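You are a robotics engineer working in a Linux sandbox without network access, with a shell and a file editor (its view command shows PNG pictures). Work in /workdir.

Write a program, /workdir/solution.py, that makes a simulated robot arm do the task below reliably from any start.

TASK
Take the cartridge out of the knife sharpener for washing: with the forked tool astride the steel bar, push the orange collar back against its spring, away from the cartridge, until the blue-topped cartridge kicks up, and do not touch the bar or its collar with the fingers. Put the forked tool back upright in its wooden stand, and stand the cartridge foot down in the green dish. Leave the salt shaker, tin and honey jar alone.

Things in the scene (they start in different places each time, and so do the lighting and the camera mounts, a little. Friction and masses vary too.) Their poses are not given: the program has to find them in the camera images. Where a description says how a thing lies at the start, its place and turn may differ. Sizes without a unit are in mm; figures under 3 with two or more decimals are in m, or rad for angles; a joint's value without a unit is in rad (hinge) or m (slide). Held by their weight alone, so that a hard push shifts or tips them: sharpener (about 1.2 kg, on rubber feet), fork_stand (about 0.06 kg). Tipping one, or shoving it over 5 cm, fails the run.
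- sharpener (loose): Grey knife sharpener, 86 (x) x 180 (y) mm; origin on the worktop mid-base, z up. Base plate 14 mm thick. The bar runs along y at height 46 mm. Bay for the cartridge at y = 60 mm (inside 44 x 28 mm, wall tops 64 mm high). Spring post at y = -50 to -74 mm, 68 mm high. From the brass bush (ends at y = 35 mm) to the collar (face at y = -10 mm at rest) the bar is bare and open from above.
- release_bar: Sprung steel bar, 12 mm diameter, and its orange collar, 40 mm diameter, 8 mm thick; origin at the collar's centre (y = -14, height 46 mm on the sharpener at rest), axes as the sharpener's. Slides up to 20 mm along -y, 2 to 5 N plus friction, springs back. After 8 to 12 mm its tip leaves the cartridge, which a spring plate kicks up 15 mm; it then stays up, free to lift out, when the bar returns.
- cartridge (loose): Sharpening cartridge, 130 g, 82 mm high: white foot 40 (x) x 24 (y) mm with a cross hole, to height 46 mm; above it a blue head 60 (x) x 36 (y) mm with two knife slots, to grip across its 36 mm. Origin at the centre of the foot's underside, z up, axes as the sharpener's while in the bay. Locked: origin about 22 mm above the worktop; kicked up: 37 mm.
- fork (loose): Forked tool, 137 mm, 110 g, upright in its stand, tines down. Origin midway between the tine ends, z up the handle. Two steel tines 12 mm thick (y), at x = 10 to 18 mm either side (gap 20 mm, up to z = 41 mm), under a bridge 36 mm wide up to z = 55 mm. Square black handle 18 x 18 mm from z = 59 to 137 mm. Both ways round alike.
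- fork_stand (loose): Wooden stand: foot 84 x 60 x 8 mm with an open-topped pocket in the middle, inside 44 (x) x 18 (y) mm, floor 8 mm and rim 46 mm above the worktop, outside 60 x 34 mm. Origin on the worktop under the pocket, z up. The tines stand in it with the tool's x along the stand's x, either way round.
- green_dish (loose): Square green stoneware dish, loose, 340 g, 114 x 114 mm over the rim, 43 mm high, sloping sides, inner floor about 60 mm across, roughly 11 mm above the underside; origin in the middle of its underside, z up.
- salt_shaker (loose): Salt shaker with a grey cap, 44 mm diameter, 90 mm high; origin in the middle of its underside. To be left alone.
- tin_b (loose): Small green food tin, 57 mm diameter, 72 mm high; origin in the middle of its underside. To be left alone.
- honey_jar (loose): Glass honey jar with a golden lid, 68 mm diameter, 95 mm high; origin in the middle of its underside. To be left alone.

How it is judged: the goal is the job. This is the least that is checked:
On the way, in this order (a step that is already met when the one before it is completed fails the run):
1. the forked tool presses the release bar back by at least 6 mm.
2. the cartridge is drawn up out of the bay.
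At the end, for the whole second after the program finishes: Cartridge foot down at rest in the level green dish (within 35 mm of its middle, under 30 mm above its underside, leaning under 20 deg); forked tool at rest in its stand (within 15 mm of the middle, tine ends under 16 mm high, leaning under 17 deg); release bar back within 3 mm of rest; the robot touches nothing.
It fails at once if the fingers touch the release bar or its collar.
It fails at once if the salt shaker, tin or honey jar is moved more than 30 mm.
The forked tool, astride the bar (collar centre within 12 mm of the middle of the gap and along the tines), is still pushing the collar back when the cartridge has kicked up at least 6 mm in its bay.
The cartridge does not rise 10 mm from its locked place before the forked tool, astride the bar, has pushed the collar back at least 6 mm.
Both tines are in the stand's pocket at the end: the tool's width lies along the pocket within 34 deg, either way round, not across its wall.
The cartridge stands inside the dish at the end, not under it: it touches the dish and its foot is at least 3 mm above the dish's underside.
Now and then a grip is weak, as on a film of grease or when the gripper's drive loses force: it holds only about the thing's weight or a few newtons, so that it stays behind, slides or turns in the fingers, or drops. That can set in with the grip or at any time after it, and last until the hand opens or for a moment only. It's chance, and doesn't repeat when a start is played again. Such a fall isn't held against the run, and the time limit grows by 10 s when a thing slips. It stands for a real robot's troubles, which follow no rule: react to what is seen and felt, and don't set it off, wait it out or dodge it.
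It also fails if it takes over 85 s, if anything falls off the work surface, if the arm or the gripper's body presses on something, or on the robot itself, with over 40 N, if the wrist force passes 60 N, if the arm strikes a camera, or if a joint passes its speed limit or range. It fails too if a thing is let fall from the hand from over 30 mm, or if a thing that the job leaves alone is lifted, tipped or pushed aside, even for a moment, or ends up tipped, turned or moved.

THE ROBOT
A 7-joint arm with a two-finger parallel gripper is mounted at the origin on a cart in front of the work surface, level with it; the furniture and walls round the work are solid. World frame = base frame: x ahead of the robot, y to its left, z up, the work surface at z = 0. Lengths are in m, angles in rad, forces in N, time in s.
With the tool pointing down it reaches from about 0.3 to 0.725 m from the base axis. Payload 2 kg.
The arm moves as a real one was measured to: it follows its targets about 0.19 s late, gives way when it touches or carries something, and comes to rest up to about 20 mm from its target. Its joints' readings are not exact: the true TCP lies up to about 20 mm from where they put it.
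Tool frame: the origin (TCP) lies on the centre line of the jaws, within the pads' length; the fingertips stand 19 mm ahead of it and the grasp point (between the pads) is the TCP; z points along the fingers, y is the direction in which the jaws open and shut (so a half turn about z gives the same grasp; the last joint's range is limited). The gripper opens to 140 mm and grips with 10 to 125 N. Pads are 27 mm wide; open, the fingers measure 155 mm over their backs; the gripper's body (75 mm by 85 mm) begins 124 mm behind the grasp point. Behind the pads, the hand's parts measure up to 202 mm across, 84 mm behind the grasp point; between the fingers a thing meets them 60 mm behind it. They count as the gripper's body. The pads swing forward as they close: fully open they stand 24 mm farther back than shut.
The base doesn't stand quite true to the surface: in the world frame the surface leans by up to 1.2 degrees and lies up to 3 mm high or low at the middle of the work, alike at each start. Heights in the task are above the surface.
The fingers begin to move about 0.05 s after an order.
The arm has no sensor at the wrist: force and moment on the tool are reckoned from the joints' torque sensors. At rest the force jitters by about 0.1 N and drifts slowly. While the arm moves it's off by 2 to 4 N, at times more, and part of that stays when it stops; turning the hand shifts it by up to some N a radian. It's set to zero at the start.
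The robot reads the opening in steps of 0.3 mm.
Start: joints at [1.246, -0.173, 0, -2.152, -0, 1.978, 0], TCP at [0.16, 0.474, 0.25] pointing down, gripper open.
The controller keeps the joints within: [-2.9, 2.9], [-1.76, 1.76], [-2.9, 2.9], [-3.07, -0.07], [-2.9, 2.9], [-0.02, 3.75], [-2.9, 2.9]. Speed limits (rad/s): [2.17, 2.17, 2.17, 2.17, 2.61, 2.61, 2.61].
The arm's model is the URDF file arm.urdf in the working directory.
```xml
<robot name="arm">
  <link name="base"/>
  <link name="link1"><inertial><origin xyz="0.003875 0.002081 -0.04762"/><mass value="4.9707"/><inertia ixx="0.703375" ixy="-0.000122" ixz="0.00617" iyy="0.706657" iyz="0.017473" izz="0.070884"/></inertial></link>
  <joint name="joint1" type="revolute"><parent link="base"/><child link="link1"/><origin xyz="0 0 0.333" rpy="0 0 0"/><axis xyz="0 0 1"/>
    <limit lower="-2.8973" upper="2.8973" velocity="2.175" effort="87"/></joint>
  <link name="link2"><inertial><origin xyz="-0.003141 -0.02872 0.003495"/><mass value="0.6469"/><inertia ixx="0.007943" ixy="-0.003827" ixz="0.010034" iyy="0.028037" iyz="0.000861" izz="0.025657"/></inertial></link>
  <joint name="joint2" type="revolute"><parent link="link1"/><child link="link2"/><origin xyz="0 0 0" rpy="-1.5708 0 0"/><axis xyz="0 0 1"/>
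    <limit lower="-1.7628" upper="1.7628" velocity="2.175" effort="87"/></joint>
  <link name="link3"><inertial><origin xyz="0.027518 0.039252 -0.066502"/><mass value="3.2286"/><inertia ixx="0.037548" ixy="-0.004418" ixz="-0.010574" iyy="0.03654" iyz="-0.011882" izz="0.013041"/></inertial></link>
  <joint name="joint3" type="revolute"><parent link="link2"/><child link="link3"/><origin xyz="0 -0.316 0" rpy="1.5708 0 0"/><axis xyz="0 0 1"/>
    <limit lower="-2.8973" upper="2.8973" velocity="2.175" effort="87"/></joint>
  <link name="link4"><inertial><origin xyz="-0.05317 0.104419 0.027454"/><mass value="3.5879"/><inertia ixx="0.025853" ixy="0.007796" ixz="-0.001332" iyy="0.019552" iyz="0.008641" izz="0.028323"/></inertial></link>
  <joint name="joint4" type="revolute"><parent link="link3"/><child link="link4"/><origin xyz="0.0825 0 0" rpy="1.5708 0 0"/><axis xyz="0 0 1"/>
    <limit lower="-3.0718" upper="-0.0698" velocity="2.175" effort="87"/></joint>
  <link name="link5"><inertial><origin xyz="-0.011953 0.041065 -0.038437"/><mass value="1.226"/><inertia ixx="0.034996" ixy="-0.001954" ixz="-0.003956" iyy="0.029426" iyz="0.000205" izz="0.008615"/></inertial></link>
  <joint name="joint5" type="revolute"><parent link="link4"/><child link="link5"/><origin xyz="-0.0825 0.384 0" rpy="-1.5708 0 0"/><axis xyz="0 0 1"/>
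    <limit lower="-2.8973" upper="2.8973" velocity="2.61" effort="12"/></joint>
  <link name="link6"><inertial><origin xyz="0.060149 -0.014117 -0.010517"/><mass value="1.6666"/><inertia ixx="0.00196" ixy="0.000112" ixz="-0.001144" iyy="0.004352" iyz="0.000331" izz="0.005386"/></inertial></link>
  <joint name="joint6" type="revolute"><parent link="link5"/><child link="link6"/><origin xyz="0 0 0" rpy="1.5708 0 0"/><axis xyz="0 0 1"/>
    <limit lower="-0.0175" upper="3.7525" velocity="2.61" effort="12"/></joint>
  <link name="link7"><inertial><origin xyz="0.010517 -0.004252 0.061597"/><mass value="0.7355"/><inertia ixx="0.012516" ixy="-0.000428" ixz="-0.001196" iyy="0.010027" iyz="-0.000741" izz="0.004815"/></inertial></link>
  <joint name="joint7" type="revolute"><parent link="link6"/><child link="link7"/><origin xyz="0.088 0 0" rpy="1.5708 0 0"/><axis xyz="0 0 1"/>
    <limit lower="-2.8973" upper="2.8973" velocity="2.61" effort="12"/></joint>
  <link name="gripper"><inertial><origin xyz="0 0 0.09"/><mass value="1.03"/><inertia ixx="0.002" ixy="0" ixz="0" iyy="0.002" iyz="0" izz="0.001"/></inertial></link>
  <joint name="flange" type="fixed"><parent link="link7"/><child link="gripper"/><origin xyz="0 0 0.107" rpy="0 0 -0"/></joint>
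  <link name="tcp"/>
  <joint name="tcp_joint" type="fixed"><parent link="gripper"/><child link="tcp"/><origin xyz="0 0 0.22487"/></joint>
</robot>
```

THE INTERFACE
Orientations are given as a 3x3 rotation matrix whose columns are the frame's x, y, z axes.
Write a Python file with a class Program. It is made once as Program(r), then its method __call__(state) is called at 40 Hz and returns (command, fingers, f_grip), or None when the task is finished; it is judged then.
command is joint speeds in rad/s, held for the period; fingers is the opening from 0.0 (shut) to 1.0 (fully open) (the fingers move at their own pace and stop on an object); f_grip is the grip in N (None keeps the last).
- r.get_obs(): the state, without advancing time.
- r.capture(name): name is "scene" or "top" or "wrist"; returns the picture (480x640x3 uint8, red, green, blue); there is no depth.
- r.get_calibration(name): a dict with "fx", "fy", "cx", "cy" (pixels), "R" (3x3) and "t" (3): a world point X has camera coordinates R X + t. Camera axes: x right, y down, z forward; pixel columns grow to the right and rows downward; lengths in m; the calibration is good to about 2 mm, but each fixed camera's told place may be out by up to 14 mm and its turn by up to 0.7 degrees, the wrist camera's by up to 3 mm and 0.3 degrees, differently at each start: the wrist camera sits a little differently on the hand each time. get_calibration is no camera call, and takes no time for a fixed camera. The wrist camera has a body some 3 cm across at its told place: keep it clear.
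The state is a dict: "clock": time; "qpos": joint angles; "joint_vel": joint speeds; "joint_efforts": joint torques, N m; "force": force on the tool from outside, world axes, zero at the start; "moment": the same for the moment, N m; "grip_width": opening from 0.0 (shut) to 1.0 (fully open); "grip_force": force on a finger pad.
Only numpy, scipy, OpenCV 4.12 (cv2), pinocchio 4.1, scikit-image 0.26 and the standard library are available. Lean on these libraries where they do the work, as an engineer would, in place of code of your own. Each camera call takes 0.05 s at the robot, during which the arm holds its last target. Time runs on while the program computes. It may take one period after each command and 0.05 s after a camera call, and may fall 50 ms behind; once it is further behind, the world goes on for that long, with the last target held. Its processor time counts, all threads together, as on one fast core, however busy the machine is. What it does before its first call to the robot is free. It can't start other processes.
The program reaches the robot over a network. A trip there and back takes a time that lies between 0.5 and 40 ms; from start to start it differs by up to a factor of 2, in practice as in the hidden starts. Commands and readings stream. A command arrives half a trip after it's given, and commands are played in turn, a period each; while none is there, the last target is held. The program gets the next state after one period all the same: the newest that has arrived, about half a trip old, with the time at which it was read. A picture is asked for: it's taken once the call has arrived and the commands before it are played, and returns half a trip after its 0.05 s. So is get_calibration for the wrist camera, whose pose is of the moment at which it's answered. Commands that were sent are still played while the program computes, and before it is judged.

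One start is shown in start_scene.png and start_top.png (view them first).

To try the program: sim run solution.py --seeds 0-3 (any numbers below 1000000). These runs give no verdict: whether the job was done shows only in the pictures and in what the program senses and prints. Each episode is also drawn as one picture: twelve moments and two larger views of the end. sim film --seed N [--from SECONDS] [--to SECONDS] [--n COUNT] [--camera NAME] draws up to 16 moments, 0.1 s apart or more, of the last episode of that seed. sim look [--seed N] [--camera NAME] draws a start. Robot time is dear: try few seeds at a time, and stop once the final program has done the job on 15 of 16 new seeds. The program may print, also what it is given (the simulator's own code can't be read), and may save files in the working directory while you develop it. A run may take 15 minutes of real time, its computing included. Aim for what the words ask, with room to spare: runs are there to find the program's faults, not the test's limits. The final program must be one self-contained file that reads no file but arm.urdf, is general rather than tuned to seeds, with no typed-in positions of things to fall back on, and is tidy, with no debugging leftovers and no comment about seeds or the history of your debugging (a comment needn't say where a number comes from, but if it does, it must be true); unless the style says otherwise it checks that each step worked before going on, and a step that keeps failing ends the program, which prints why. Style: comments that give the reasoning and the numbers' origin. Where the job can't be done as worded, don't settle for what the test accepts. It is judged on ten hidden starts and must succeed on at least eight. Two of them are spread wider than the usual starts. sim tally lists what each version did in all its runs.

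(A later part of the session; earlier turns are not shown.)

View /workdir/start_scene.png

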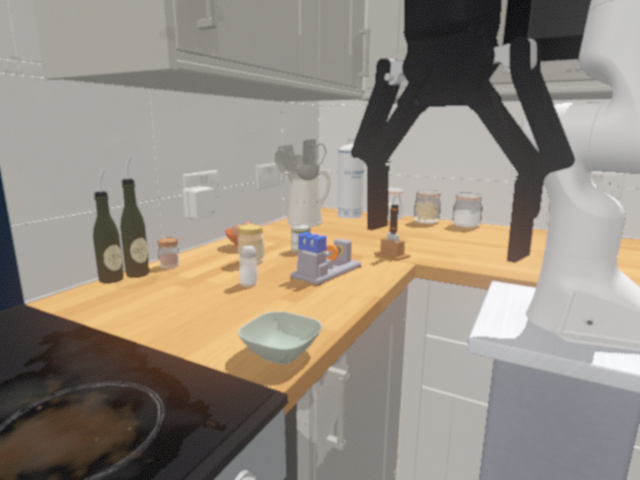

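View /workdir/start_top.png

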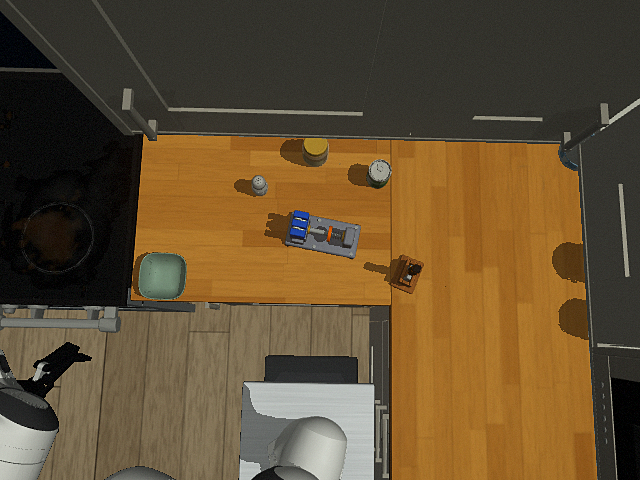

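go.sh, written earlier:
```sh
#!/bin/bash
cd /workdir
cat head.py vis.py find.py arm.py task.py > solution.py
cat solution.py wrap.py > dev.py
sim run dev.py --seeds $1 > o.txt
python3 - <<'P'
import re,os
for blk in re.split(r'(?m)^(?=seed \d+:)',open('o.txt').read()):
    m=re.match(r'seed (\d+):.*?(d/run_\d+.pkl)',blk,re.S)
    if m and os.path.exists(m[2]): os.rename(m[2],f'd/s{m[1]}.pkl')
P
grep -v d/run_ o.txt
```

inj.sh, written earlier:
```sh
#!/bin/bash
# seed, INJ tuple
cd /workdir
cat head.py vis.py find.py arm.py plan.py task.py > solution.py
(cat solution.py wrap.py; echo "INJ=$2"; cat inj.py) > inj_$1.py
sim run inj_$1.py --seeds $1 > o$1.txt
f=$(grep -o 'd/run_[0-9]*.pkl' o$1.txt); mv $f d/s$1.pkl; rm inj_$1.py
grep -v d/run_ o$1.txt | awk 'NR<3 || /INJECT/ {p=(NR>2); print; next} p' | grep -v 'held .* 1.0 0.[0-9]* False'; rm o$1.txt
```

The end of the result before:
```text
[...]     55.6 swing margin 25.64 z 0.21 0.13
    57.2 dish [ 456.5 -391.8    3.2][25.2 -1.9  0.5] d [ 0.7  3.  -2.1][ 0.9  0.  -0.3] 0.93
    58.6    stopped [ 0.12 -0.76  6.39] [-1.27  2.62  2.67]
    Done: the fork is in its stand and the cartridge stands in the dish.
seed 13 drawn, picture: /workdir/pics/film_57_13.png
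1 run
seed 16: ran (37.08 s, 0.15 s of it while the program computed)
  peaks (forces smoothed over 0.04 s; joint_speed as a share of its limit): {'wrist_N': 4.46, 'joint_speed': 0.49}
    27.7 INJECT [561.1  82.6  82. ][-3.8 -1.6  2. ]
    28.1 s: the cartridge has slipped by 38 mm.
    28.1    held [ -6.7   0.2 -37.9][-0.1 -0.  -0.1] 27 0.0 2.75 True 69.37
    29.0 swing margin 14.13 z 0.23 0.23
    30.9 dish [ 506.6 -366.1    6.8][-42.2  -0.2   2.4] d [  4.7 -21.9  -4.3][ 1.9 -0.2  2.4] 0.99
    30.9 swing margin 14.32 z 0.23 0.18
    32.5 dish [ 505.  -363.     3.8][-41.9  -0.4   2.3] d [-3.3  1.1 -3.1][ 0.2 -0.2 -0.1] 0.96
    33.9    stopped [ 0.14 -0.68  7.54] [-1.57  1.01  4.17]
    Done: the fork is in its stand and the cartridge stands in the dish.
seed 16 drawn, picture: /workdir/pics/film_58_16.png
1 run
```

```bash
cd /workdir && ls && wc -l head.py vis.py find.py arm.py plan.py task.py && cat head.py vis.py
```

```bash
cd /workdir && cat find.py arm.py
```

```bash
cd /workdir && cat plan.py; cat go.sh wrap.py inj.sh
```

```bash
cd /workdir && sed -n 1,330p task.py
```

```bash
cd /workdir && sed -n '331,$p' task.py; sim tally
```

```text
arm.py
arm.urdf
d
dbg.py
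dev.py
f.png
find.py
go.sh
head.py
inj.py
inj.sh
m.png
o.txt
osim.py
p.png
p0.py
p1.py
pics
plan.py
plot.py
solution.py
start_scene.png
start_top.png
t.py
task.py
touch.py
v.py
vis.py
wrap.py
   30 head.py
  364 vis.py
  206 find.py
  106 arm.py
  159 plan.py
  663 task.py
 1528 total
"""Take the cartridge out of the knife sharpener and stand it in the green dish.

The top camera gives rough places. Camera and joint errors add up to some 40 mm, and the fork
has only 3 to 4 mm of play, so everything fine is measured by the wrist camera from close by:
the outlines of the things' known shapes are fitted to the picture. The held thing is measured
in the same pictures, which cancels most errors and shows when it has slipped.

The work is a loop that picks the next step from where the fork and the cartridge are. A step
that goes wrong raises Setback and the loop picks again; one that keeps failing ends the program.
"""
import itertools
from collections import Counter, deque, namedtuple
from contextlib import suppress
from functools import cache

import cv2
import numpy as np
import pinocchio as pin

cv2.setNumThreads(1)      # all threads' time is charged, so more of them gain nothing
MM = 1e-3
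DEG = np.pi / 180


class Setback(Exception):
    """A step went wrong, but may be tried again."""


class Failure(Exception):
    """The job cannot be finished."""


# --------------------------------------------------------------------------------------
# Poses (4 x 4 matrices)
# --------------------------------------------------------------------------------------

def shift(x=0.0, y=0.0, z=0.0):
    T = np.eye(4)
    T[:3, 3] = x, y, z
    return T


def turn(x=0.0, y=0.0, z=0.0):
    """Rotation by the rotation vector (x, y, z)."""
    T = np.eye(4)
    T[:3, :3] = pin.exp3(np.array([x, y, z], float))
    return T


def inv(T):
    return np.linalg.inv(T)


def apply(T, points):
    return np.asarray(points, float) @ T[:3, :3].T + T[:3, 3]


def yaw_of(T):
    return np.arctan2(T[1, 0], T[0, 0])


def lean_of(T):
    return np.arccos(np.clip(T[2, 2], -1, 1))


def wrap(angle, period):
    return (angle + period / 2) % period - period / 2


def upright(position, yaw):
    return shift(*position) @ turn(z=yaw)


def gap(A, B):
    """Distance and angle between two poses."""
    return (np.linalg.norm(A[:3, 3] - B[:3, 3]),
            np.linalg.norm(pin.log3(A[:3, :3].T @ B[:3, :3])))


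def between(A, B, u):
    T = np.eye(4)
    T[:3, :3] = A[:3, :3] @ pin.exp3(u * pin.log3(A[:3, :3].T @ B[:3, :3]))
    T[:3, 3] = A[:3, 3] + u * (B[:3, 3] - A[:3, 3])
    return T


def camera_pose(calibration):
    T = np.eye(4)
    T[:3, :3], T[:3, 3] = calibration["R"], calibration["t"]
    return inv(T)


# --------------------------------------------------------------------------------------
# Shapes: each thing is a list of convex parts of one colour each, written in mm
# --------------------------------------------------------------------------------------

class Part:
    """A convex lump. With colour None it only hides what lies behind it."""

    def __init__(self, colour, points):
        self.colour = colour
        self.points = np.asarray(points, float) * MM
        self.low, self.high = self.points.min(0), self.points.max(0)


ROUNDING = np.array([d for d in itertools.product((0, 1), repeat=3) if any(d)], float)
ROUNDING /= np.linalg.norm(ROUNDING, axis=1)[:, None]
CORNERS = np.array(list(itertools.product((-1, 1), repeat=3)))


def box(colour, x, y, z, radius=0.0):
    """Box with rounded edges; x, y, z are (from, to) or a half width."""
    low, high = np.transpose([(-s, s) if np.isscalar(s) else s for s in (x, y, z)])
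    inset = radius * (1 - ROUNDING) if radius else np.zeros((1, 3))
    points = (low + high) / 2 + CORNERS[:, None] * ((high - low) / 2 - inset)
    return Part(colour, points.reshape(-1, 3))


def disc(colour, radius, y, z):
    """Cylinder along y from y[0] to y[1], its axis at height z."""
    a = np.linspace(0, 2 * np.pi, 32, endpoint=False)
    return Part(colour, [(radius * np.cos(t), e, z + radius * np.sin(t)) for t in a for e in y])


def bowl(colour, rings, power):
    """Stack of rounded squares (superellipses), each given as (half width, height)."""
    a = np.linspace(0, 2 * np.pi, 64, endpoint=False)
    unit = np.c_[np.cos(a), np.sin(a)]
    unit /= np.linalg.norm(unit, power, axis=1)[:, None]
    return Part(colour, [(*(half * u), z) for half, z in rings for u in unit])


def moved(parts, T):
    return [Part(p.colour, apply(T, p.points) / MM) for p in parts]


def pads(opening):
    """The finger pads in the tool frame. They swing on an arc, 24 mm back when fully open."""
    half = 70 * opening
    tip = 19 - 24 * (108 - np.sqrt(108 ** 2 - half ** 2)) / (108 - np.sqrt(108 ** 2 - 70 ** 2))
    return [box("black", 13.5, sorted((side * half, side * (half + 7.5))), (tip - 65, tip))
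            for side in (-1, 1)]


def gripper(opening):
    """Pads, links and palm: all of the hand that can hide something from its camera."""
    half = 70 * opening
    links = [box("black", 16, sorted((side * inner, side * outer)), z) for side in (-1, 1)
             for inner, outer, z in [(half + 4, half + 16, (-60, -20)),
                                     (half + 4, half + 36, (-75, -42)),
                                     (0.6 * half + 6, 0.6 * half + 60, (-125, -62))]]
    return pads(opening) + links + [box("black", 38, 43, (-200, -124))]


# Sizes are the task's; roundings, and the few sizes it leaves out, are read off wrist pictures.
SHARPENER = [box("grey", 43, 90, (2, 14), 2), box("grey", 22, (-74, -50), (10, 68), 3),
             box(None, 31, (38, 82), (14, 64)), box(None, 8, (-50, 38), (38, 54))]
COLLAR = [disc("orange", 19.4, (-18, -11), 46)]
HEAD = [box("blue", 30, 18, (46, 82), 2.5)]
FOOT = [box("white", 20, 12, (0, 46), 2)]
STAND = [box("brown", 42, 30, (0, 8), 2), box("brown", 30, 17, (8, 46), 1)]
TINES = [box("grey", (-18, -10), 6, (0, 42), 1), box("grey", (10, 18), 6, (0, 42), 1),
         box("grey", 18, 6.4, (41, 55), 2)]
HANDLE = [box("black", 9, 9, (60, 137), 3.5), box("black", 8, 7, (54, 64), 3)]
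# Two orange bands ring the handle; each is a strip on each of its four faces.
BANDS = [strip for z in ((71.8, 75), (124.2, 126.9)) for quarter in range(4)
         for strip in moved([box("band", (9.3, 9.4), 9.1, z)], turn(z=quarter * np.pi / 2))]
DISH = [bowl("green", [(57, 42), (56, 39), (32, 0)], 3.6)]

# A thing that is carried: its shape, the colour that shows best where it sits in the hand, the
# height at which it is gripped, and its width there along its x and y.
Thing = namedtuple("Thing", "name parts marker grip_height widths")
FORK = Thing("fork", TINES + HANDLE + BANDS, "band", 102 * MM, (18 * MM, 18 * MM))
CARTRIDGE = Thing("cartridge", HEAD + FOOT, "blue", 64 * MM, (60 * MM, 36 * MM))

# Where things belong, in the frames of the sharpener, the stand and the dish (from the task).
LOCKED = shift(0, 60 * MM, 22 * MM)
KICKED = shift(0, 60 * MM, 37 * MM)
POCKET = shift(z=8 * MM)
DISH_FLOOR = shift(z=11 * MM)
LOADED_SHARPENER = SHARPENER + COLLAR + moved(HEAD, LOCKED)
LOADED_STAND = STAND + moved(TINES + HANDLE, POCKET)


# --------------------------------------------------------------------------------------
# Pictures and fitting shapes to them
# --------------------------------------------------------------------------------------

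class View:
    """A picture, its camera, and for each colour a map that is high where that colour is.

    Most maps are made of ratios of the channels, which the hard shadows leave alone.
    """

    def __init__(self, image, lens, pose):
        self.image, self.pose = image, pose
        self.focal = np.array([lens["fx"], lens["fy"]])
        self.centre = np.array([lens["cx"], lens["cy"]])
        self.maps = {}
        smooth = cv2.GaussianBlur(image.astype(np.float32), (3, 3), 0.6)
        red, green, blue = cv2.split(cv2.log(smooth + 4))
        self.rg, self.gb = red - green, green - blue
        self.bright = cv2.max(cv2.max(red, green), blue)
        # The worktop is the bulk of all that is orange-brown; it is the colour reference.
        rg, gb, bright = (m[::6, ::6] for m in (self.rg, self.gb, self.bright))
        wood = (rg > 0.12) & (gb > 0.28) & (bright > 4.0)
        if wood.sum() < 50:
            raise Failure("the worktop is not in the picture")
        self.wood_rg, self.wood_gb, self.wood_bright = (
            float(np.median(m[wood])) for m in (rg, gb, bright))
        # Under a strong light the red channel clips and most of the wood looks too yellow, so
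        # its hue is taken from the reddest planks.
        self.wood_hue = float(np.percentile(rg[wood] / gb[wood], 85))

    def map(self, colour):
        if colour not in self.maps:
            warm = (self.rg + self.gb) / (self.wood_rg + self.wood_gb)   # wood 1, grey 0
            light = np.exp(self.bright - self.wood_bright)               # wood 1, black 0.1
            if colour == "grey":
                m = 1 - np.clip(warm, 0.0, 1.0)
            elif colour == "white":
                # Grey, but neither blue nor green, and the brighter the better.
                tint = np.abs(warm - 0.1) + 3 * np.clip(self.gb - self.rg - 0.03, 0, 1)
                m = np.clip(1 - tint, 0, 1) * np.minimum(1.3 * light, 1.2)
            elif colour == "band":
                m = np.clip(light * (1 - np.exp(-self.rg)) / 0.2, 0.0, 2.0)
            elif colour == "blue":
                m = np.clip(-warm - 0.1, 0.0, 1.0)
            elif colour == "orange":
                m = np.clip(self.rg / self.wood_rg - 0.6, 0.0, 1.4)
            elif colour == "green":
                m = 1 - np.clip(self.rg / self.wood_rg + 0.1, 0.0, 1.0)
            elif colour == "brown":
                # Redder than the worktop by about 0.06 in log(red / green).
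                m = np.clip((self.rg - self.gb * self.wood_hue) / 0.07, -0.4, 2.0)
            else:
                m = np.clip((0.55 - light) / 0.4, 0.0, 1.0)
            self.maps[colour] = m.astype(np.float32)
        return self.maps[colour]

    def project(self, points):
        c = apply(inv(self.pose), points)
        return c[:, :2] / c[:, 2:] * self.focal + self.centre

    def rays(self, pixels):
        d = (np.atleast_2d(pixels) - self.centre) / self.focal
        return np.c_[d, np.ones(len(d))] @ self.pose[:3, :3].T

    def at_height(self, pixels, z):
        d, eye = self.rays(pixels), self.pose[:3, 3]
        return eye + d * (z - eye[2]) / d[:, 2:]


def sample(picture, pixels):
    """Bilinear lookup at an (n, m, 2) array of pixels."""
    return cv2.remap(picture, pixels.astype(np.float32), None, cv2.INTER_LINEAR,
                     borderMode=cv2.BORDER_REPLICATE)


def entry(parts, eye, directions):
    """How far along each ray (rows) each part's bounding box is entered; inf if it is missed."""
    d = np.where(np.abs(directions) < 1e-9, 1e-9, directions).T[:, :, None]
    a = (np.array([p.low for p in parts]) - eye).T[:, None] / d
    b = (np.array([p.high for p in parts]) - eye).T[:, None] / d
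    near, far = np.minimum(a, b).max(0), np.maximum(a, b).min(0)
    return np.where((near < far) & (far > 0), near, np.inf)


def outline(view, parts, T, screens=(), spacing=3.0):
    """Points of the parts' visible outlines: (in the thing's frame, outward normals, colours).

    screens lists (parts, pose) of other things that may stand in front.
    """
    points, normals, owner = [], [], []
    for i, part in enumerate(parts):
        if part.colour is None:
            continue
        px = view.project(apply(T, part.points))
        a = cv2.convexHull(px.astype(np.float32), returnPoints=False).ravel()
        b = np.roll(a, -1)
        edge = px[b] - px[a]
        length = np.linalg.norm(edge, axis=1) + 1e-9
        run = np.r_[0, np.cumsum(length)]
        s = np.arange(spacing / 2, min(run[-1], 3000), spacing)
        k = np.searchsorted(run, s) - 1
        u = ((s - run[k]) / length[k])[:, None]
        points.append(part.points[a[k]] * (1 - u) + part.points[b[k]] * u)
        normals.append(edge[k][:, ::-1] * (1, -1) / length[k, None])
        owner.append(np.full(len(s), i))
    points, normals, owner = map(np.concatenate, (points, normals, owner))
    colours = np.array([parts[i].colour for i in owner])
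    world = apply(T, points)
    px = view.project(world)
    depth = apply(inv(view.pose), world)[:, 2]
    keep = ((px > 4) & (px < np.array(view.image.shape[1::-1]) - 5)).all(1)
    # A point is of no use if another part hides it, or shows the same colour just outside it.
    rays = view.rays(np.r_[px + 0.1 * normals, px + 1.5 * normals])
    for i, (group, pose) in enumerate([(parts, T), *screens]):
        on, beside = np.split(entry(group, apply(inv(pose), view.pose[:3, 3]),
                                    rays @ pose[:3, :3]), 2)
        alike = colours[:, None] == np.array([str(p.colour) for p in group])
        alike[colours == "band"] = False
        spoilt = (on < depth[:, None]) | (np.isfinite(beside) & alike)
        if i == 0:
            spoilt[np.arange(len(owner)), owner] = False
        keep &= ~spoilt.any(1)
    return points[keep], normals[keep], colours[keep]


def contrast(view, pixels, normals, colours):
    """Score of placings of an outline (points x placings x 2): 1 for each point on a clear edge."""
    score = np.zeros(pixels.shape[1])
    for colour in set(colours):
        at, n = pixels[colours == colour], 2 * normals[colours == colour, None]
        step = sample(view.map(colour), at - n) - sample(view.map(colour), at + n)
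        score += np.clip(step / 0.7, -0.4, 1).sum(0)
    return score


def slide(view, parts, T, reach, screens=()):
    """Coarse search: shift the outline up to reach pixels over the picture for the best match."""
    points, normals, colours = outline(view, parts, T, screens, 5.0)
    if len(points) == 0:
        return T, 0.0
    steps = np.arange(-reach, reach + 1, 2.0)
    grid = np.stack(np.meshgrid(steps, steps), -1).reshape(-1, 2)
    score = contrast(view, view.project(apply(T, points))[:, None] + grid, normals, colours)
    depth = apply(inv(view.pose) @ T, points)[:, 2].mean()
    offset = view.pose[:3, :2] @ (grid[score.argmax()] / view.focal * depth)
    return shift(*offset) @ T, score.max()


def edge_offsets(view, px, normals, colours, reach):
    """Distance along each normal to the place where the part's colour ends, and a weight."""
    s = np.arange(-reach - 1.5, reach + 1.6, 0.5)
    at = px[:, None] + normals[:, None] * s[:, None]
    profile = np.zeros(at.shape[:2], np.float32)
    for colour in set(colours):
        profile[colours == colour] = sample(view.map(colour), at[colours == colour])
    drop = profile[:, :-4] - profile[:, 4:]
    s = s[2:-2]
    k = (drop[:, 1:-1] * np.exp(-0.5 * (s[1:-1] / (1.2 * reach)) ** 2)).argmax(1) + 1
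    rows = np.arange(len(k))
    before, peak, after = (drop[rows, k + j] for j in (-1, 0, 1))
    offset = s[k] + 0.25 * np.clip((before - after) / np.minimum(before - 2 * peak + after, -1e-6),
                                   -2, 2)
    # Blur lets the bright surroundings eat into dark things by about this much.
    offset += 0.5 * (colours == "black") + 0.3 * (colours == "blue")
    weight = np.clip((peak - 0.15) / 0.25, 0, 1)
    # Black has no colour to speak of: next to the fingers or the handle colour edges are false.
    near = px[:, None] + normals[:, None] * (offset[:, None] + np.array([-2.0, 2.0]))[..., None]
    dark = sample(view.map("black"), near).max(1) > 0.85
    usable = ~dark | np.isin(colours, ("black", "band", "blue"))
    return offset, weight * usable, usable


def fit(view, parts, start, sigma, prior=None, screens=(), reaches=(6, 4, 2.5, 2)):
    """Refine a pose so that the parts' outlines lie on the picture's colour edges.

    sigma (3 in mm, 3 in degrees, on the thing's own axes) says how far the pose may stray from
    prior. Returns the pose and the share of the outline that agrees with the picture.
    """
    T, prior = start.copy(), start if prior is None else prior
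    stiffness = np.diag(1 / (np.array(sigma, float) * np.repeat([MM, DEG], 3)) ** 2)
    for reach in reaches:
        points, normals, colours = outline(view, parts, T, screens)
        if len(points) < 6:
            return T, 0.0
        px = view.project(apply(T, points))
        offset, weight, _ = edge_offsets(view, px, normals, colours, reach)
        to_camera = inv(view.pose) @ T
        c = apply(to_camera, points)
        g = normals * view.focal / c[:, 2:]
        g = np.c_[g, -(g * c[:, :2]).sum(1) / c[:, 2]] @ to_camera[:3, :3]
        J = np.c_[g, np.cross(points, g)]
        stray = pin.log6(inv(prior) @ T).vector
        step = np.zeros(6)
        for scale in np.array([0.6, 0.4, 0.25, 0.25]) * reach:
            # Neighbouring points err alike, so each counts as good to only 1 pixel.
            w = weight / (1 + ((offset - J @ step) / scale) ** 2)
            step = np.linalg.solve(J.T * w @ J + stiffness, J.T @ (w * offset) - stiffness @ stray)
        T = T @ pin.exp6(step).homogeneous
    return T, agreement(view, parts, T, screens)


def agreement(view, parts, T, screens=(), only=None):
    """Share of the visible outline (of one colour, if given) that lies on an edge."""
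    points, normals, colours = outline(view, parts, T, screens)
    if only is not None:
        points, normals, colours = (a[colours == only] for a in (points, normals, colours))
    if len(points) < 6:
        return 0.0
    offset, weight, usable = edge_offsets(view, view.project(apply(T, points)), normals, colours, 2)
    return ((np.abs(offset) < 1.3) & (weight > 0.3)).sum() / max(usable.sum(), 0.4 * len(usable))
```

```text


def best_of(view, parts, guesses, reach, screens=()):
    """The guess that matches the picture best after sliding it up to reach pixels."""
    return max((slide(view, parts, T, reach, screens) for T in guesses), key=lambda hit: hit[1])


def blobs(mask, least):
    """Centres of the mask's connected patches of at least so many pixels, largest first."""
    _, _, stats, centres = cv2.connectedComponentsWithStats(mask.astype(np.uint8))
    area = stats[1:, cv2.CC_STAT_AREA]
    return [centres[1 + i] for i in np.argsort(-area) if area[i] >= least]


def paint(mask, view, parts, T, margin):
    """Clear the mask where the parts are seen, and for margin pixels around."""
    for part in parts:
        hull = cv2.convexHull(view.project(apply(T, part.points)).astype(np.int32))
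        cv2.fillConvexPoly(mask, hull, 0)
        cv2.polylines(mask, [hull], True, 0, 2 * margin)


def within_reach(view):
    """Mask of the pixels that look at the worktop's plane where the arm can get to it."""
    pixels = np.dstack(np.meshgrid(np.arange(4, 640, 8), np.arange(4, 480, 8))).reshape(-1, 2)
    x, y, _ = view.at_height(pixels, 0.0).T
    return ((np.hypot(x, y) < 0.78) & (x > 0.15)).reshape(60, 80).repeat(8, 0).repeat(8, 1)


def worktop_mask(view):
    """The wood within the arm's reach in the top picture, together with what stands on it."""
    wood = np.uint8((view.map("grey") < 0.35) & (view.map("black") < 0.9))
    wood = cv2.morphologyEx(wood, cv2.MORPH_OPEN, np.ones((5, 5), np.uint8))
    wood = cv2.morphologyEx(wood, cv2.MORPH_CLOSE, np.ones((55, 55), np.uint8))
    return (wood > 0) & within_reach(view)


def survey(view):
    """From the top camera: rough poses of sharpener, stand and dish, and the clutter's points."""
    worktop = worktop_mask(view)

    def settle(name, parts, guesses, reach):
        if not guesses:
            raise Failure(f"no {name} in the top picture")
        T, _ = best_of(view, parts, guesses, reach)
        T, share = fit(view, parts, T, [15, 15, 3, 0.3, 0.3, 10], reaches=(3, 2, 2))
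        if share < 0.35:
            raise Failure(f"nothing in the top picture has the shape of the {name}")
        return upright((*T[:2, 3], 0), yaw_of(T))

    def on_worktop(pixel, height):
        return (*view.at_height(pixel, height)[0, :2], 0)

    heads = blobs(cv2.dilate(np.uint8(within_reach(view) & (view.map("blue") > 0.45)), np.ones((5, 5))), 120)
    sharpener = settle("sharpener", LOADED_SHARPENER, [
        upright(on_worktop(c, 95 * MM), yaw) @ shift(y=-60 * MM)
        for c in heads[:1] for yaw in np.arange(-180, 180, 10) * DEG], 4)

    # The dish is the only wide patch in which green beats both red and blue.
    green = within_reach(view) & (view.map("black") < 0.8) & (view.rg < 0.25 * view.wood_rg) & (view.gb - view.rg > 0.12)
    green = cv2.morphologyEx(np.uint8(green), cv2.MORPH_OPEN, np.ones((13, 13), np.uint8))
    dish = settle("dish", DISH, [upright(on_worktop(c, 40 * MM), yaw) for c in blobs(green, 400)[:2]
                                 for yaw in np.arange(-45, 45, 15) * DEG], 8)

    # The stand is a brown patch with the dark handle in it.
    lure = (cv2.blur(np.clip(view.map("brown"), 0, 1), (25, 25))
            * cv2.dilate(cv2.blur(view.map("black"), (5, 5)), np.ones((21, 21))) * worktop)
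    for T in (sharpener, dish):
        cv2.circle(lure, view.project([T[:3, 3]])[0].astype(int).tolist(), 35, 0, -1)
    guesses = []
    for _ in range(5):
        peak = cv2.minMaxLoc(lure)[3]
        cv2.circle(lure, peak, 25, 0, -1)
        guesses += [upright(on_worktop(peak, 15 * MM), yaw) for yaw in np.arange(-90, 90, 15) * DEG]
    stand = settle("stand", LOADED_STAND, guesses, 10)

    # Whatever else is not wood is taken for one of the jars.
    other = np.uint8(worktop & (view.map("grey") > 0.45))
    for parts, T in ((LOADED_SHARPENER, sharpener), (LOADED_STAND, stand), (DISH, dish)):
        paint(other, view, parts, T, 6)
    rows, columns = np.nonzero(cv2.morphologyEx(other, cv2.MORPH_OPEN, np.ones((4, 4), np.uint8)))
    clutter = view.at_height(np.c_[columns, rows], 60 * MM)
    return sharpener, stand, dish, clutter


def find_in_hand(view, thing, T, hand, screens):
    """Pose of a thing that was at T and may since have slid and turned between the pads."""
    points, normals, colours = outline(view, thing.parts, T, screens, 4.0)
    axis = T[:3, 2]
    across = np.cross(hand[:3, 1], axis)
    # It can slide until its top leaves the pads, or sideways by half a pad's width.
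    slips = np.array([a * across - s * axis for a in np.arange(-10, 11, 2) * MM
                      for s in np.arange(-20, 56, 2.5) * MM])
    hits = []
    for angle in np.arange(-45, 46, 2.5) * DEG:
        turned = hand @ turn(y=angle) @ inv(hand) @ T
        px = view.project((apply(turned, points)[:, None] + slips).reshape(-1, 3))
        score = contrast(view, px.reshape(len(points), -1, 2), normals, colours)
        hits.append((score.max(), shift(*slips[score.argmax()]) @ turned))

    def refine(guess, degrees):
        F, _ = fit(view, thing.parts, guess, pinched(inv(hand) @ T, 10, degrees), None, screens, (3, 2, 2))
        return slide(view, thing.parts, F, 0, screens)

    # Seen nearly end on, a turn looks much like a slide. A thing that hangs below the pads has
    # little cause to turn, so a turn is believed only if it explains the picture clearly better.
    slid = refine(hits[len(hits) // 2][1], 0.3)
    hits.sort(key=lambda hit: -hit[0])
    turned = max((refine(guess, 3) for _, guess in hits[:5]), key=lambda result: result[1])
    return turned[0] if turned[1] > 1.12 * slid[1] else slid[0]


def landmarks(view, thing, T, screens):
    """Pixels and normals of the held thing's marker edges that any slip in the pads would move."""
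    points, normals, colours = outline(view, thing.parts, T, screens, 2.0)
    use = (colours == thing.marker) & (np.abs(normals[:, 1]) > 0.8)
    if not use.any():
        return np.zeros((0, 2)), np.zeros((0, 2))
    px, normals = view.project(apply(T, points[use])), normals[use]
    offset, weight, _ = edge_offsets(view, px, normals, colours[use], 4)
    return (px + offset[:, None] * normals)[weight > 0.5], normals[weight > 0.5]


def landmarks_stay(view, thing, pixels, normals):
    """Whether the edges are still there; 1.3 pixels is under 1 mm across, 3 mm along the thing."""
    if len(pixels) < 8:
        return False
    offset, weight, _ = edge_offsets(view, pixels, normals, np.full(len(pixels), thing.marker), 3)
    return np.mean((np.abs(offset) < 1.3) & (weight > 0.3)) > 0.7


def pinched(held, mm, degrees):
    """Freedom for fit of a thing between the pads: it slides in their plane and turns in it."""
    jaw = np.abs(held[1, :3]) > 0.7
    return np.r_[np.where(jaw, 0.7, mm), np.where(jaw, degrees, 0.3)]


def fork_guesses(view, level, screens):
    """Poses that put the handle's two bands on a pair of thin orange marks in the picture."""
    thin = cv2.morphologyEx(view.map("band"), cv2.MORPH_TOPHAT, np.ones((7, 7), np.uint8))
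    dark = cv2.blur(view.map("black"), (11, 11))
    clear = np.ones(dark.shape, np.uint8)
    paint(clear, view, *screens[0], 1)                         # not on the gripper
    marks = blobs((thin > 0.4) & (view.rg > view.wood_rg) & clear & (dark > 0.12) & within_reach(view), 6)

    def darkness(pair):
        return sample(view.map("black"), np.linspace(*pair, 9)[None, 2:-2]).min()

    pairs = [pair for pair in itertools.combinations(marks[:40], 2)
             if 15 < np.linalg.norm(pair[0] - pair[1]) < 100 and darkness(pair) > 0.2]
    pairs = sorted(pairs, key=lambda pair: -darkness(pair))[:3]
    first, apart = 73.4 * MM, 52.1 * MM
    for p, q in pairs + [pair[::-1] for pair in pairs]:
        # It may rest on the worktop, the sharpener's plate, or something as high as the post.
        for base, slope in itertools.product(np.array([0, 14, 40, 65]) * MM,
                                             np.array([-30, -15, 0, 15, 30, 45, 60, 75, 90]) * DEG):
            rise = np.sin(slope)
            z = level + base + 9 * MM * np.cos(slope) + max(first * rise, (first - 137 * MM) * rise)
            a, b = view.at_height(p, z)[0], view.at_height(q, z + apart * rise)[0]
            if abs(np.linalg.norm(b - a) - apart) < 6 * MM:
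                axis = (b - a) / np.linalg.norm(b - a)
                T = upright(a, np.arctan2(axis[1], axis[0])) @ turn(y=np.arccos(axis[2]))
                for roll in np.array([0, 45, 90, 135]) * DEG:
                    yield T @ turn(z=roll) @ shift(z=-first)


def cartridge_guesses(view, level):
    """Poses in all attitudes, on the worktop, that put the head on a blue patch."""
    blue = cv2.morphologyEx(np.uint8(view.map("blue") > 0.45), cv2.MORPH_CLOSE, np.ones((7, 7), np.uint8))
    attitudes = ([turn(x=a * DEG) for a in (0, 30, 60, 90, 120, 180)]
                 + [turn(y=a * DEG) for a in (30, 60, 90)])
    for centre in blobs(blue & within_reach(view), 300)[:1]:
        for attitude, yaw in itertools.product(attitudes, np.arange(0, 360, 15) * DEG):
            T = turn(z=yaw) @ attitude @ shift(z=-CARTRIDGE.grip_height)
            yield shift(*view.at_height(centre, level - lowest(CARTRIDGE, T))[0]) @ T


def lowest(thing, T):
    return min(apply(T, p.points)[:, 2].min() for p in thing.parts)


def find_fallen(view, thing, level, screens):
    """Pose of a thing that may lie, lean or stand anywhere in the picture, or None."""
    body = [p for p in thing.parts if p.colour != "band"]
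    guesses = fork_guesses(view, level, screens) if thing is FORK else cartridge_guesses(view, level)
    hits = sorted((slide(view, body, T, 6) for T in guesses), key=lambda hit: -hit[1])
    best, most = None, 0.0
    for guess, _ in hits[:10]:
        T, share = fit(view, thing.parts, guess, [25] * 3 + [12] * 3, None, screens, (6, 5, 4, 3, 2, 2))
        trials = [(T, share, 1.0)]
        # One picture tells distance and slope badly, and most things end up flat on the worktop,
        # so that reading is preferred if it matches nearly as well.
        up = np.argmax(np.abs(T[2, :3]))
        tilt = np.cross(T[:3, up], [0, 0, np.sign(T[2, up])])
        if np.linalg.norm(tilt) < 0.4:
            middle = apply(T, [0, 0, 0.6 * thing.grip_height])
            flat = turn(*tilt) @ T
            flat[:3, 3] = -flat[:3, 2] * 0.6 * thing.grip_height
            flat = shift(*view.at_height(view.project([middle]), level - lowest(thing, flat))[0]) @ flat
            freedom = np.where(np.arange(3) == up, [[1], [10]], [[10], [0.7]]).ravel()
            trials.append((*fit(view, thing.parts, flat, freedom, None, screens), 1.08))
        for T, share, bonus in trials:
            score = bonus * share * slide(view, thing.parts, T, 0, screens)[1]
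            if share > 0.5 and lowest(thing, T) > level - 15 * MM and score > most:
                best, most = T, score
    return best


# --------------------------------------------------------------------------------------
# The arm
# --------------------------------------------------------------------------------------

DT = 0.025
Q_LOW = np.array([-2.9, -1.76, -2.9, -3.07, -2.9, -0.02, -2.9]) + 0.06
Q_HIGH = np.array([2.9, 1.76, 2.9, -0.07, 2.9, 3.75, 2.9]) - 0.06
SPEED_LIMIT = np.array([2.17] * 4 + [2.61] * 3)

# The arm behaves as a spring-damper in each joint plus one at the flange, with dry friction in
# the joints. The figures are a fit to logged free moves.
JOINT_SPRING = np.array([37, 30, 50, 25, 34, 24, 9.5])
JOINT_DAMPER = np.array([4.3, 7.6, 6.0, 5.6, 3.5, 2.2, 1.15])
FLANGE_SPRING = np.repeat([390.0, 15.0], 3)
FLANGE_DAMPER = np.repeat([35.0, 1.9], 3)
FRICTION = np.array([0.72, 1.0, 0.55, 0.9, 1.15, 0.6, 0.38])
DELAY = 4                      # periods from a command to the reading that shows it
# Gains tuned on that model, to stay calm with a period more or less of delay.
KP, KD, KI = 0.8, 0.07, 2.5
LOAD_LIMIT = np.array([5, 6, 5, 5, 3, 3, 0.6])     # N m: about 8 N at the tool


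class Arm:
    """Makes the joint readings follow a reference pose to about a millimetre.

    Left to itself the arm stops up to 0.04 rad short, where friction balances its springs. So
    the target is put ahead of the reference by what damping, inertia and friction will take,
    and a PID loop mops up the rest.
    """

    def __init__(self):
        self.model = pin.buildModelFromUrdf("arm.urdf")
        self.data = self.model.createData()
        self.tcp, self.flange = self.model.getFrameId("tcp"), self.model.getFrameId("gripper")
        self.target, self.load = None, np.zeros(7)

    def hold(self, q):
        """Make q the reference, at rest."""
        if self.target is None:
            self.target = q.copy()
        self.q_ref, self.past, self.speed = q.copy(), [q.copy()] * (DELAY + 1), np.zeros(7)

    @property
    def ref(self):
        return self.fk(self.q_ref)

    def fk(self, q):
        pin.framesForwardKinematics(self.model, self.data, q)
        return self.data.oMf[self.tcp].homogeneous.copy()

    def jacobian(self, q, frame):
        return pin.computeFrameJacobian(self.model, self.data, q, frame, pin.LOCAL_WORLD_ALIGNED)

    def ik(self, T, q, rounds):
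        """Newton steps towards T; the spare freedom keeps joint 3 near zero (elbow up)."""
        for _ in range(rounds):
            now = self.fk(q)
            error = np.r_[T[:3, 3] - now[:3, 3], pin.log3(T[:3, :3] @ now[:3, :3].T), -q[2]]
            J = np.vstack([self.jacobian(q, self.tcp), np.eye(7)[2]])
            step = np.linalg.solve(J.T @ J + 1e-5 * np.eye(7), J.T @ error)
            q = np.clip(q + step * min(1, 0.4 / (np.abs(step).max() + 1e-9)), Q_LOW, Q_HIGH)
            if np.abs(step).max() < 1e-3:
                break
        return q

    def solve(self, T):
        """Joint angles for T from the usual posture, or None if it is out of reach."""
        base = np.arctan2(T[1, 3], T[0, 3])
        q = self.ik(T, np.array([base, 0, 0, -2.2, 0, 2.2, wrap(base - yaw_of(T), 2 * np.pi)]), 25)
        distance, angle = gap(self.fk(q), T)
        return q if distance < 1 * MM and angle < 0.5 * DEG else None

    def balls(self, q):
        """Centres and radii of balls that roughly cover gripper body, camera, wrist with its tab, and forearm."""
        hand = self.fk(q)
        elbow, wrist = self.data.oMi[4].translation, self.data.oMi[5].translation
        on_hand = np.array([(0, 0, -150, 52), (0, 0, -200, 52), (-82, -12, -205, 28),
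                            (0, 0, -260, 52), (35, 35, -252, 36), (58, 58, -250, 30),
                            (0, 0, -345, 60)]) * MM
        forearm = [elbow + u * (wrist - elbow) for u in (0, 0.5, 0.75, 1)]
        return np.r_[apply(hand, on_hand[:, :3]), forearm], np.r_[on_hand[:, 3], [0.07] * 4]

    def command(self, q, q_dot):
        """Joint speeds for this period, given the reading q and the reference q_ref."""
        speed = (self.q_ref - self.past[-1]) / DT
        accel = np.clip((speed - self.speed) / DT, -6, 6)
        self.speed, self.past = speed, self.past[1:] + [self.q_ref.copy()]
        error = self.past[0] - q
        slack = (self.past[1] - self.past[0]) / DT - q_dot
        J = self.jacobian(self.q_ref, self.flange)
        spring = np.diag(JOINT_SPRING) + J.T * FLANGE_SPRING @ J
        damper = np.diag(JOINT_DAMPER) + J.T * FLANGE_DAMPER @ J
        mass = pin.crba(self.model, self.data, self.q_ref) + 0.05 * np.eye(7)
        # Only small errors are integrated, and never to more than a light push.
        self.load += KI * DT * spring @ np.clip(error, -0.005, 0.005)
        self.load = np.clip(self.load, -LOAD_LIMIT, LOAD_LIMIT)
        # Making up for a little less than the friction keeps the joints from hunting.
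        rub = 0.9 * FRICTION * np.tanh((speed + 3 * error) / 0.01)
        torque = damper @ speed + mass @ accel + rub + self.load
        wanted = self.q_ref + KP * error + KD * slack + np.linalg.solve(spring, torque)
        wanted = np.clip(wanted, Q_LOW - 0.05, Q_HIGH + 0.05)
        out = np.clip((wanted - self.target) / DT, -0.9 * SPEED_LIMIT, 0.9 * SPEED_LIMIT)
        self.target = self.target + out * DT
        return out
```

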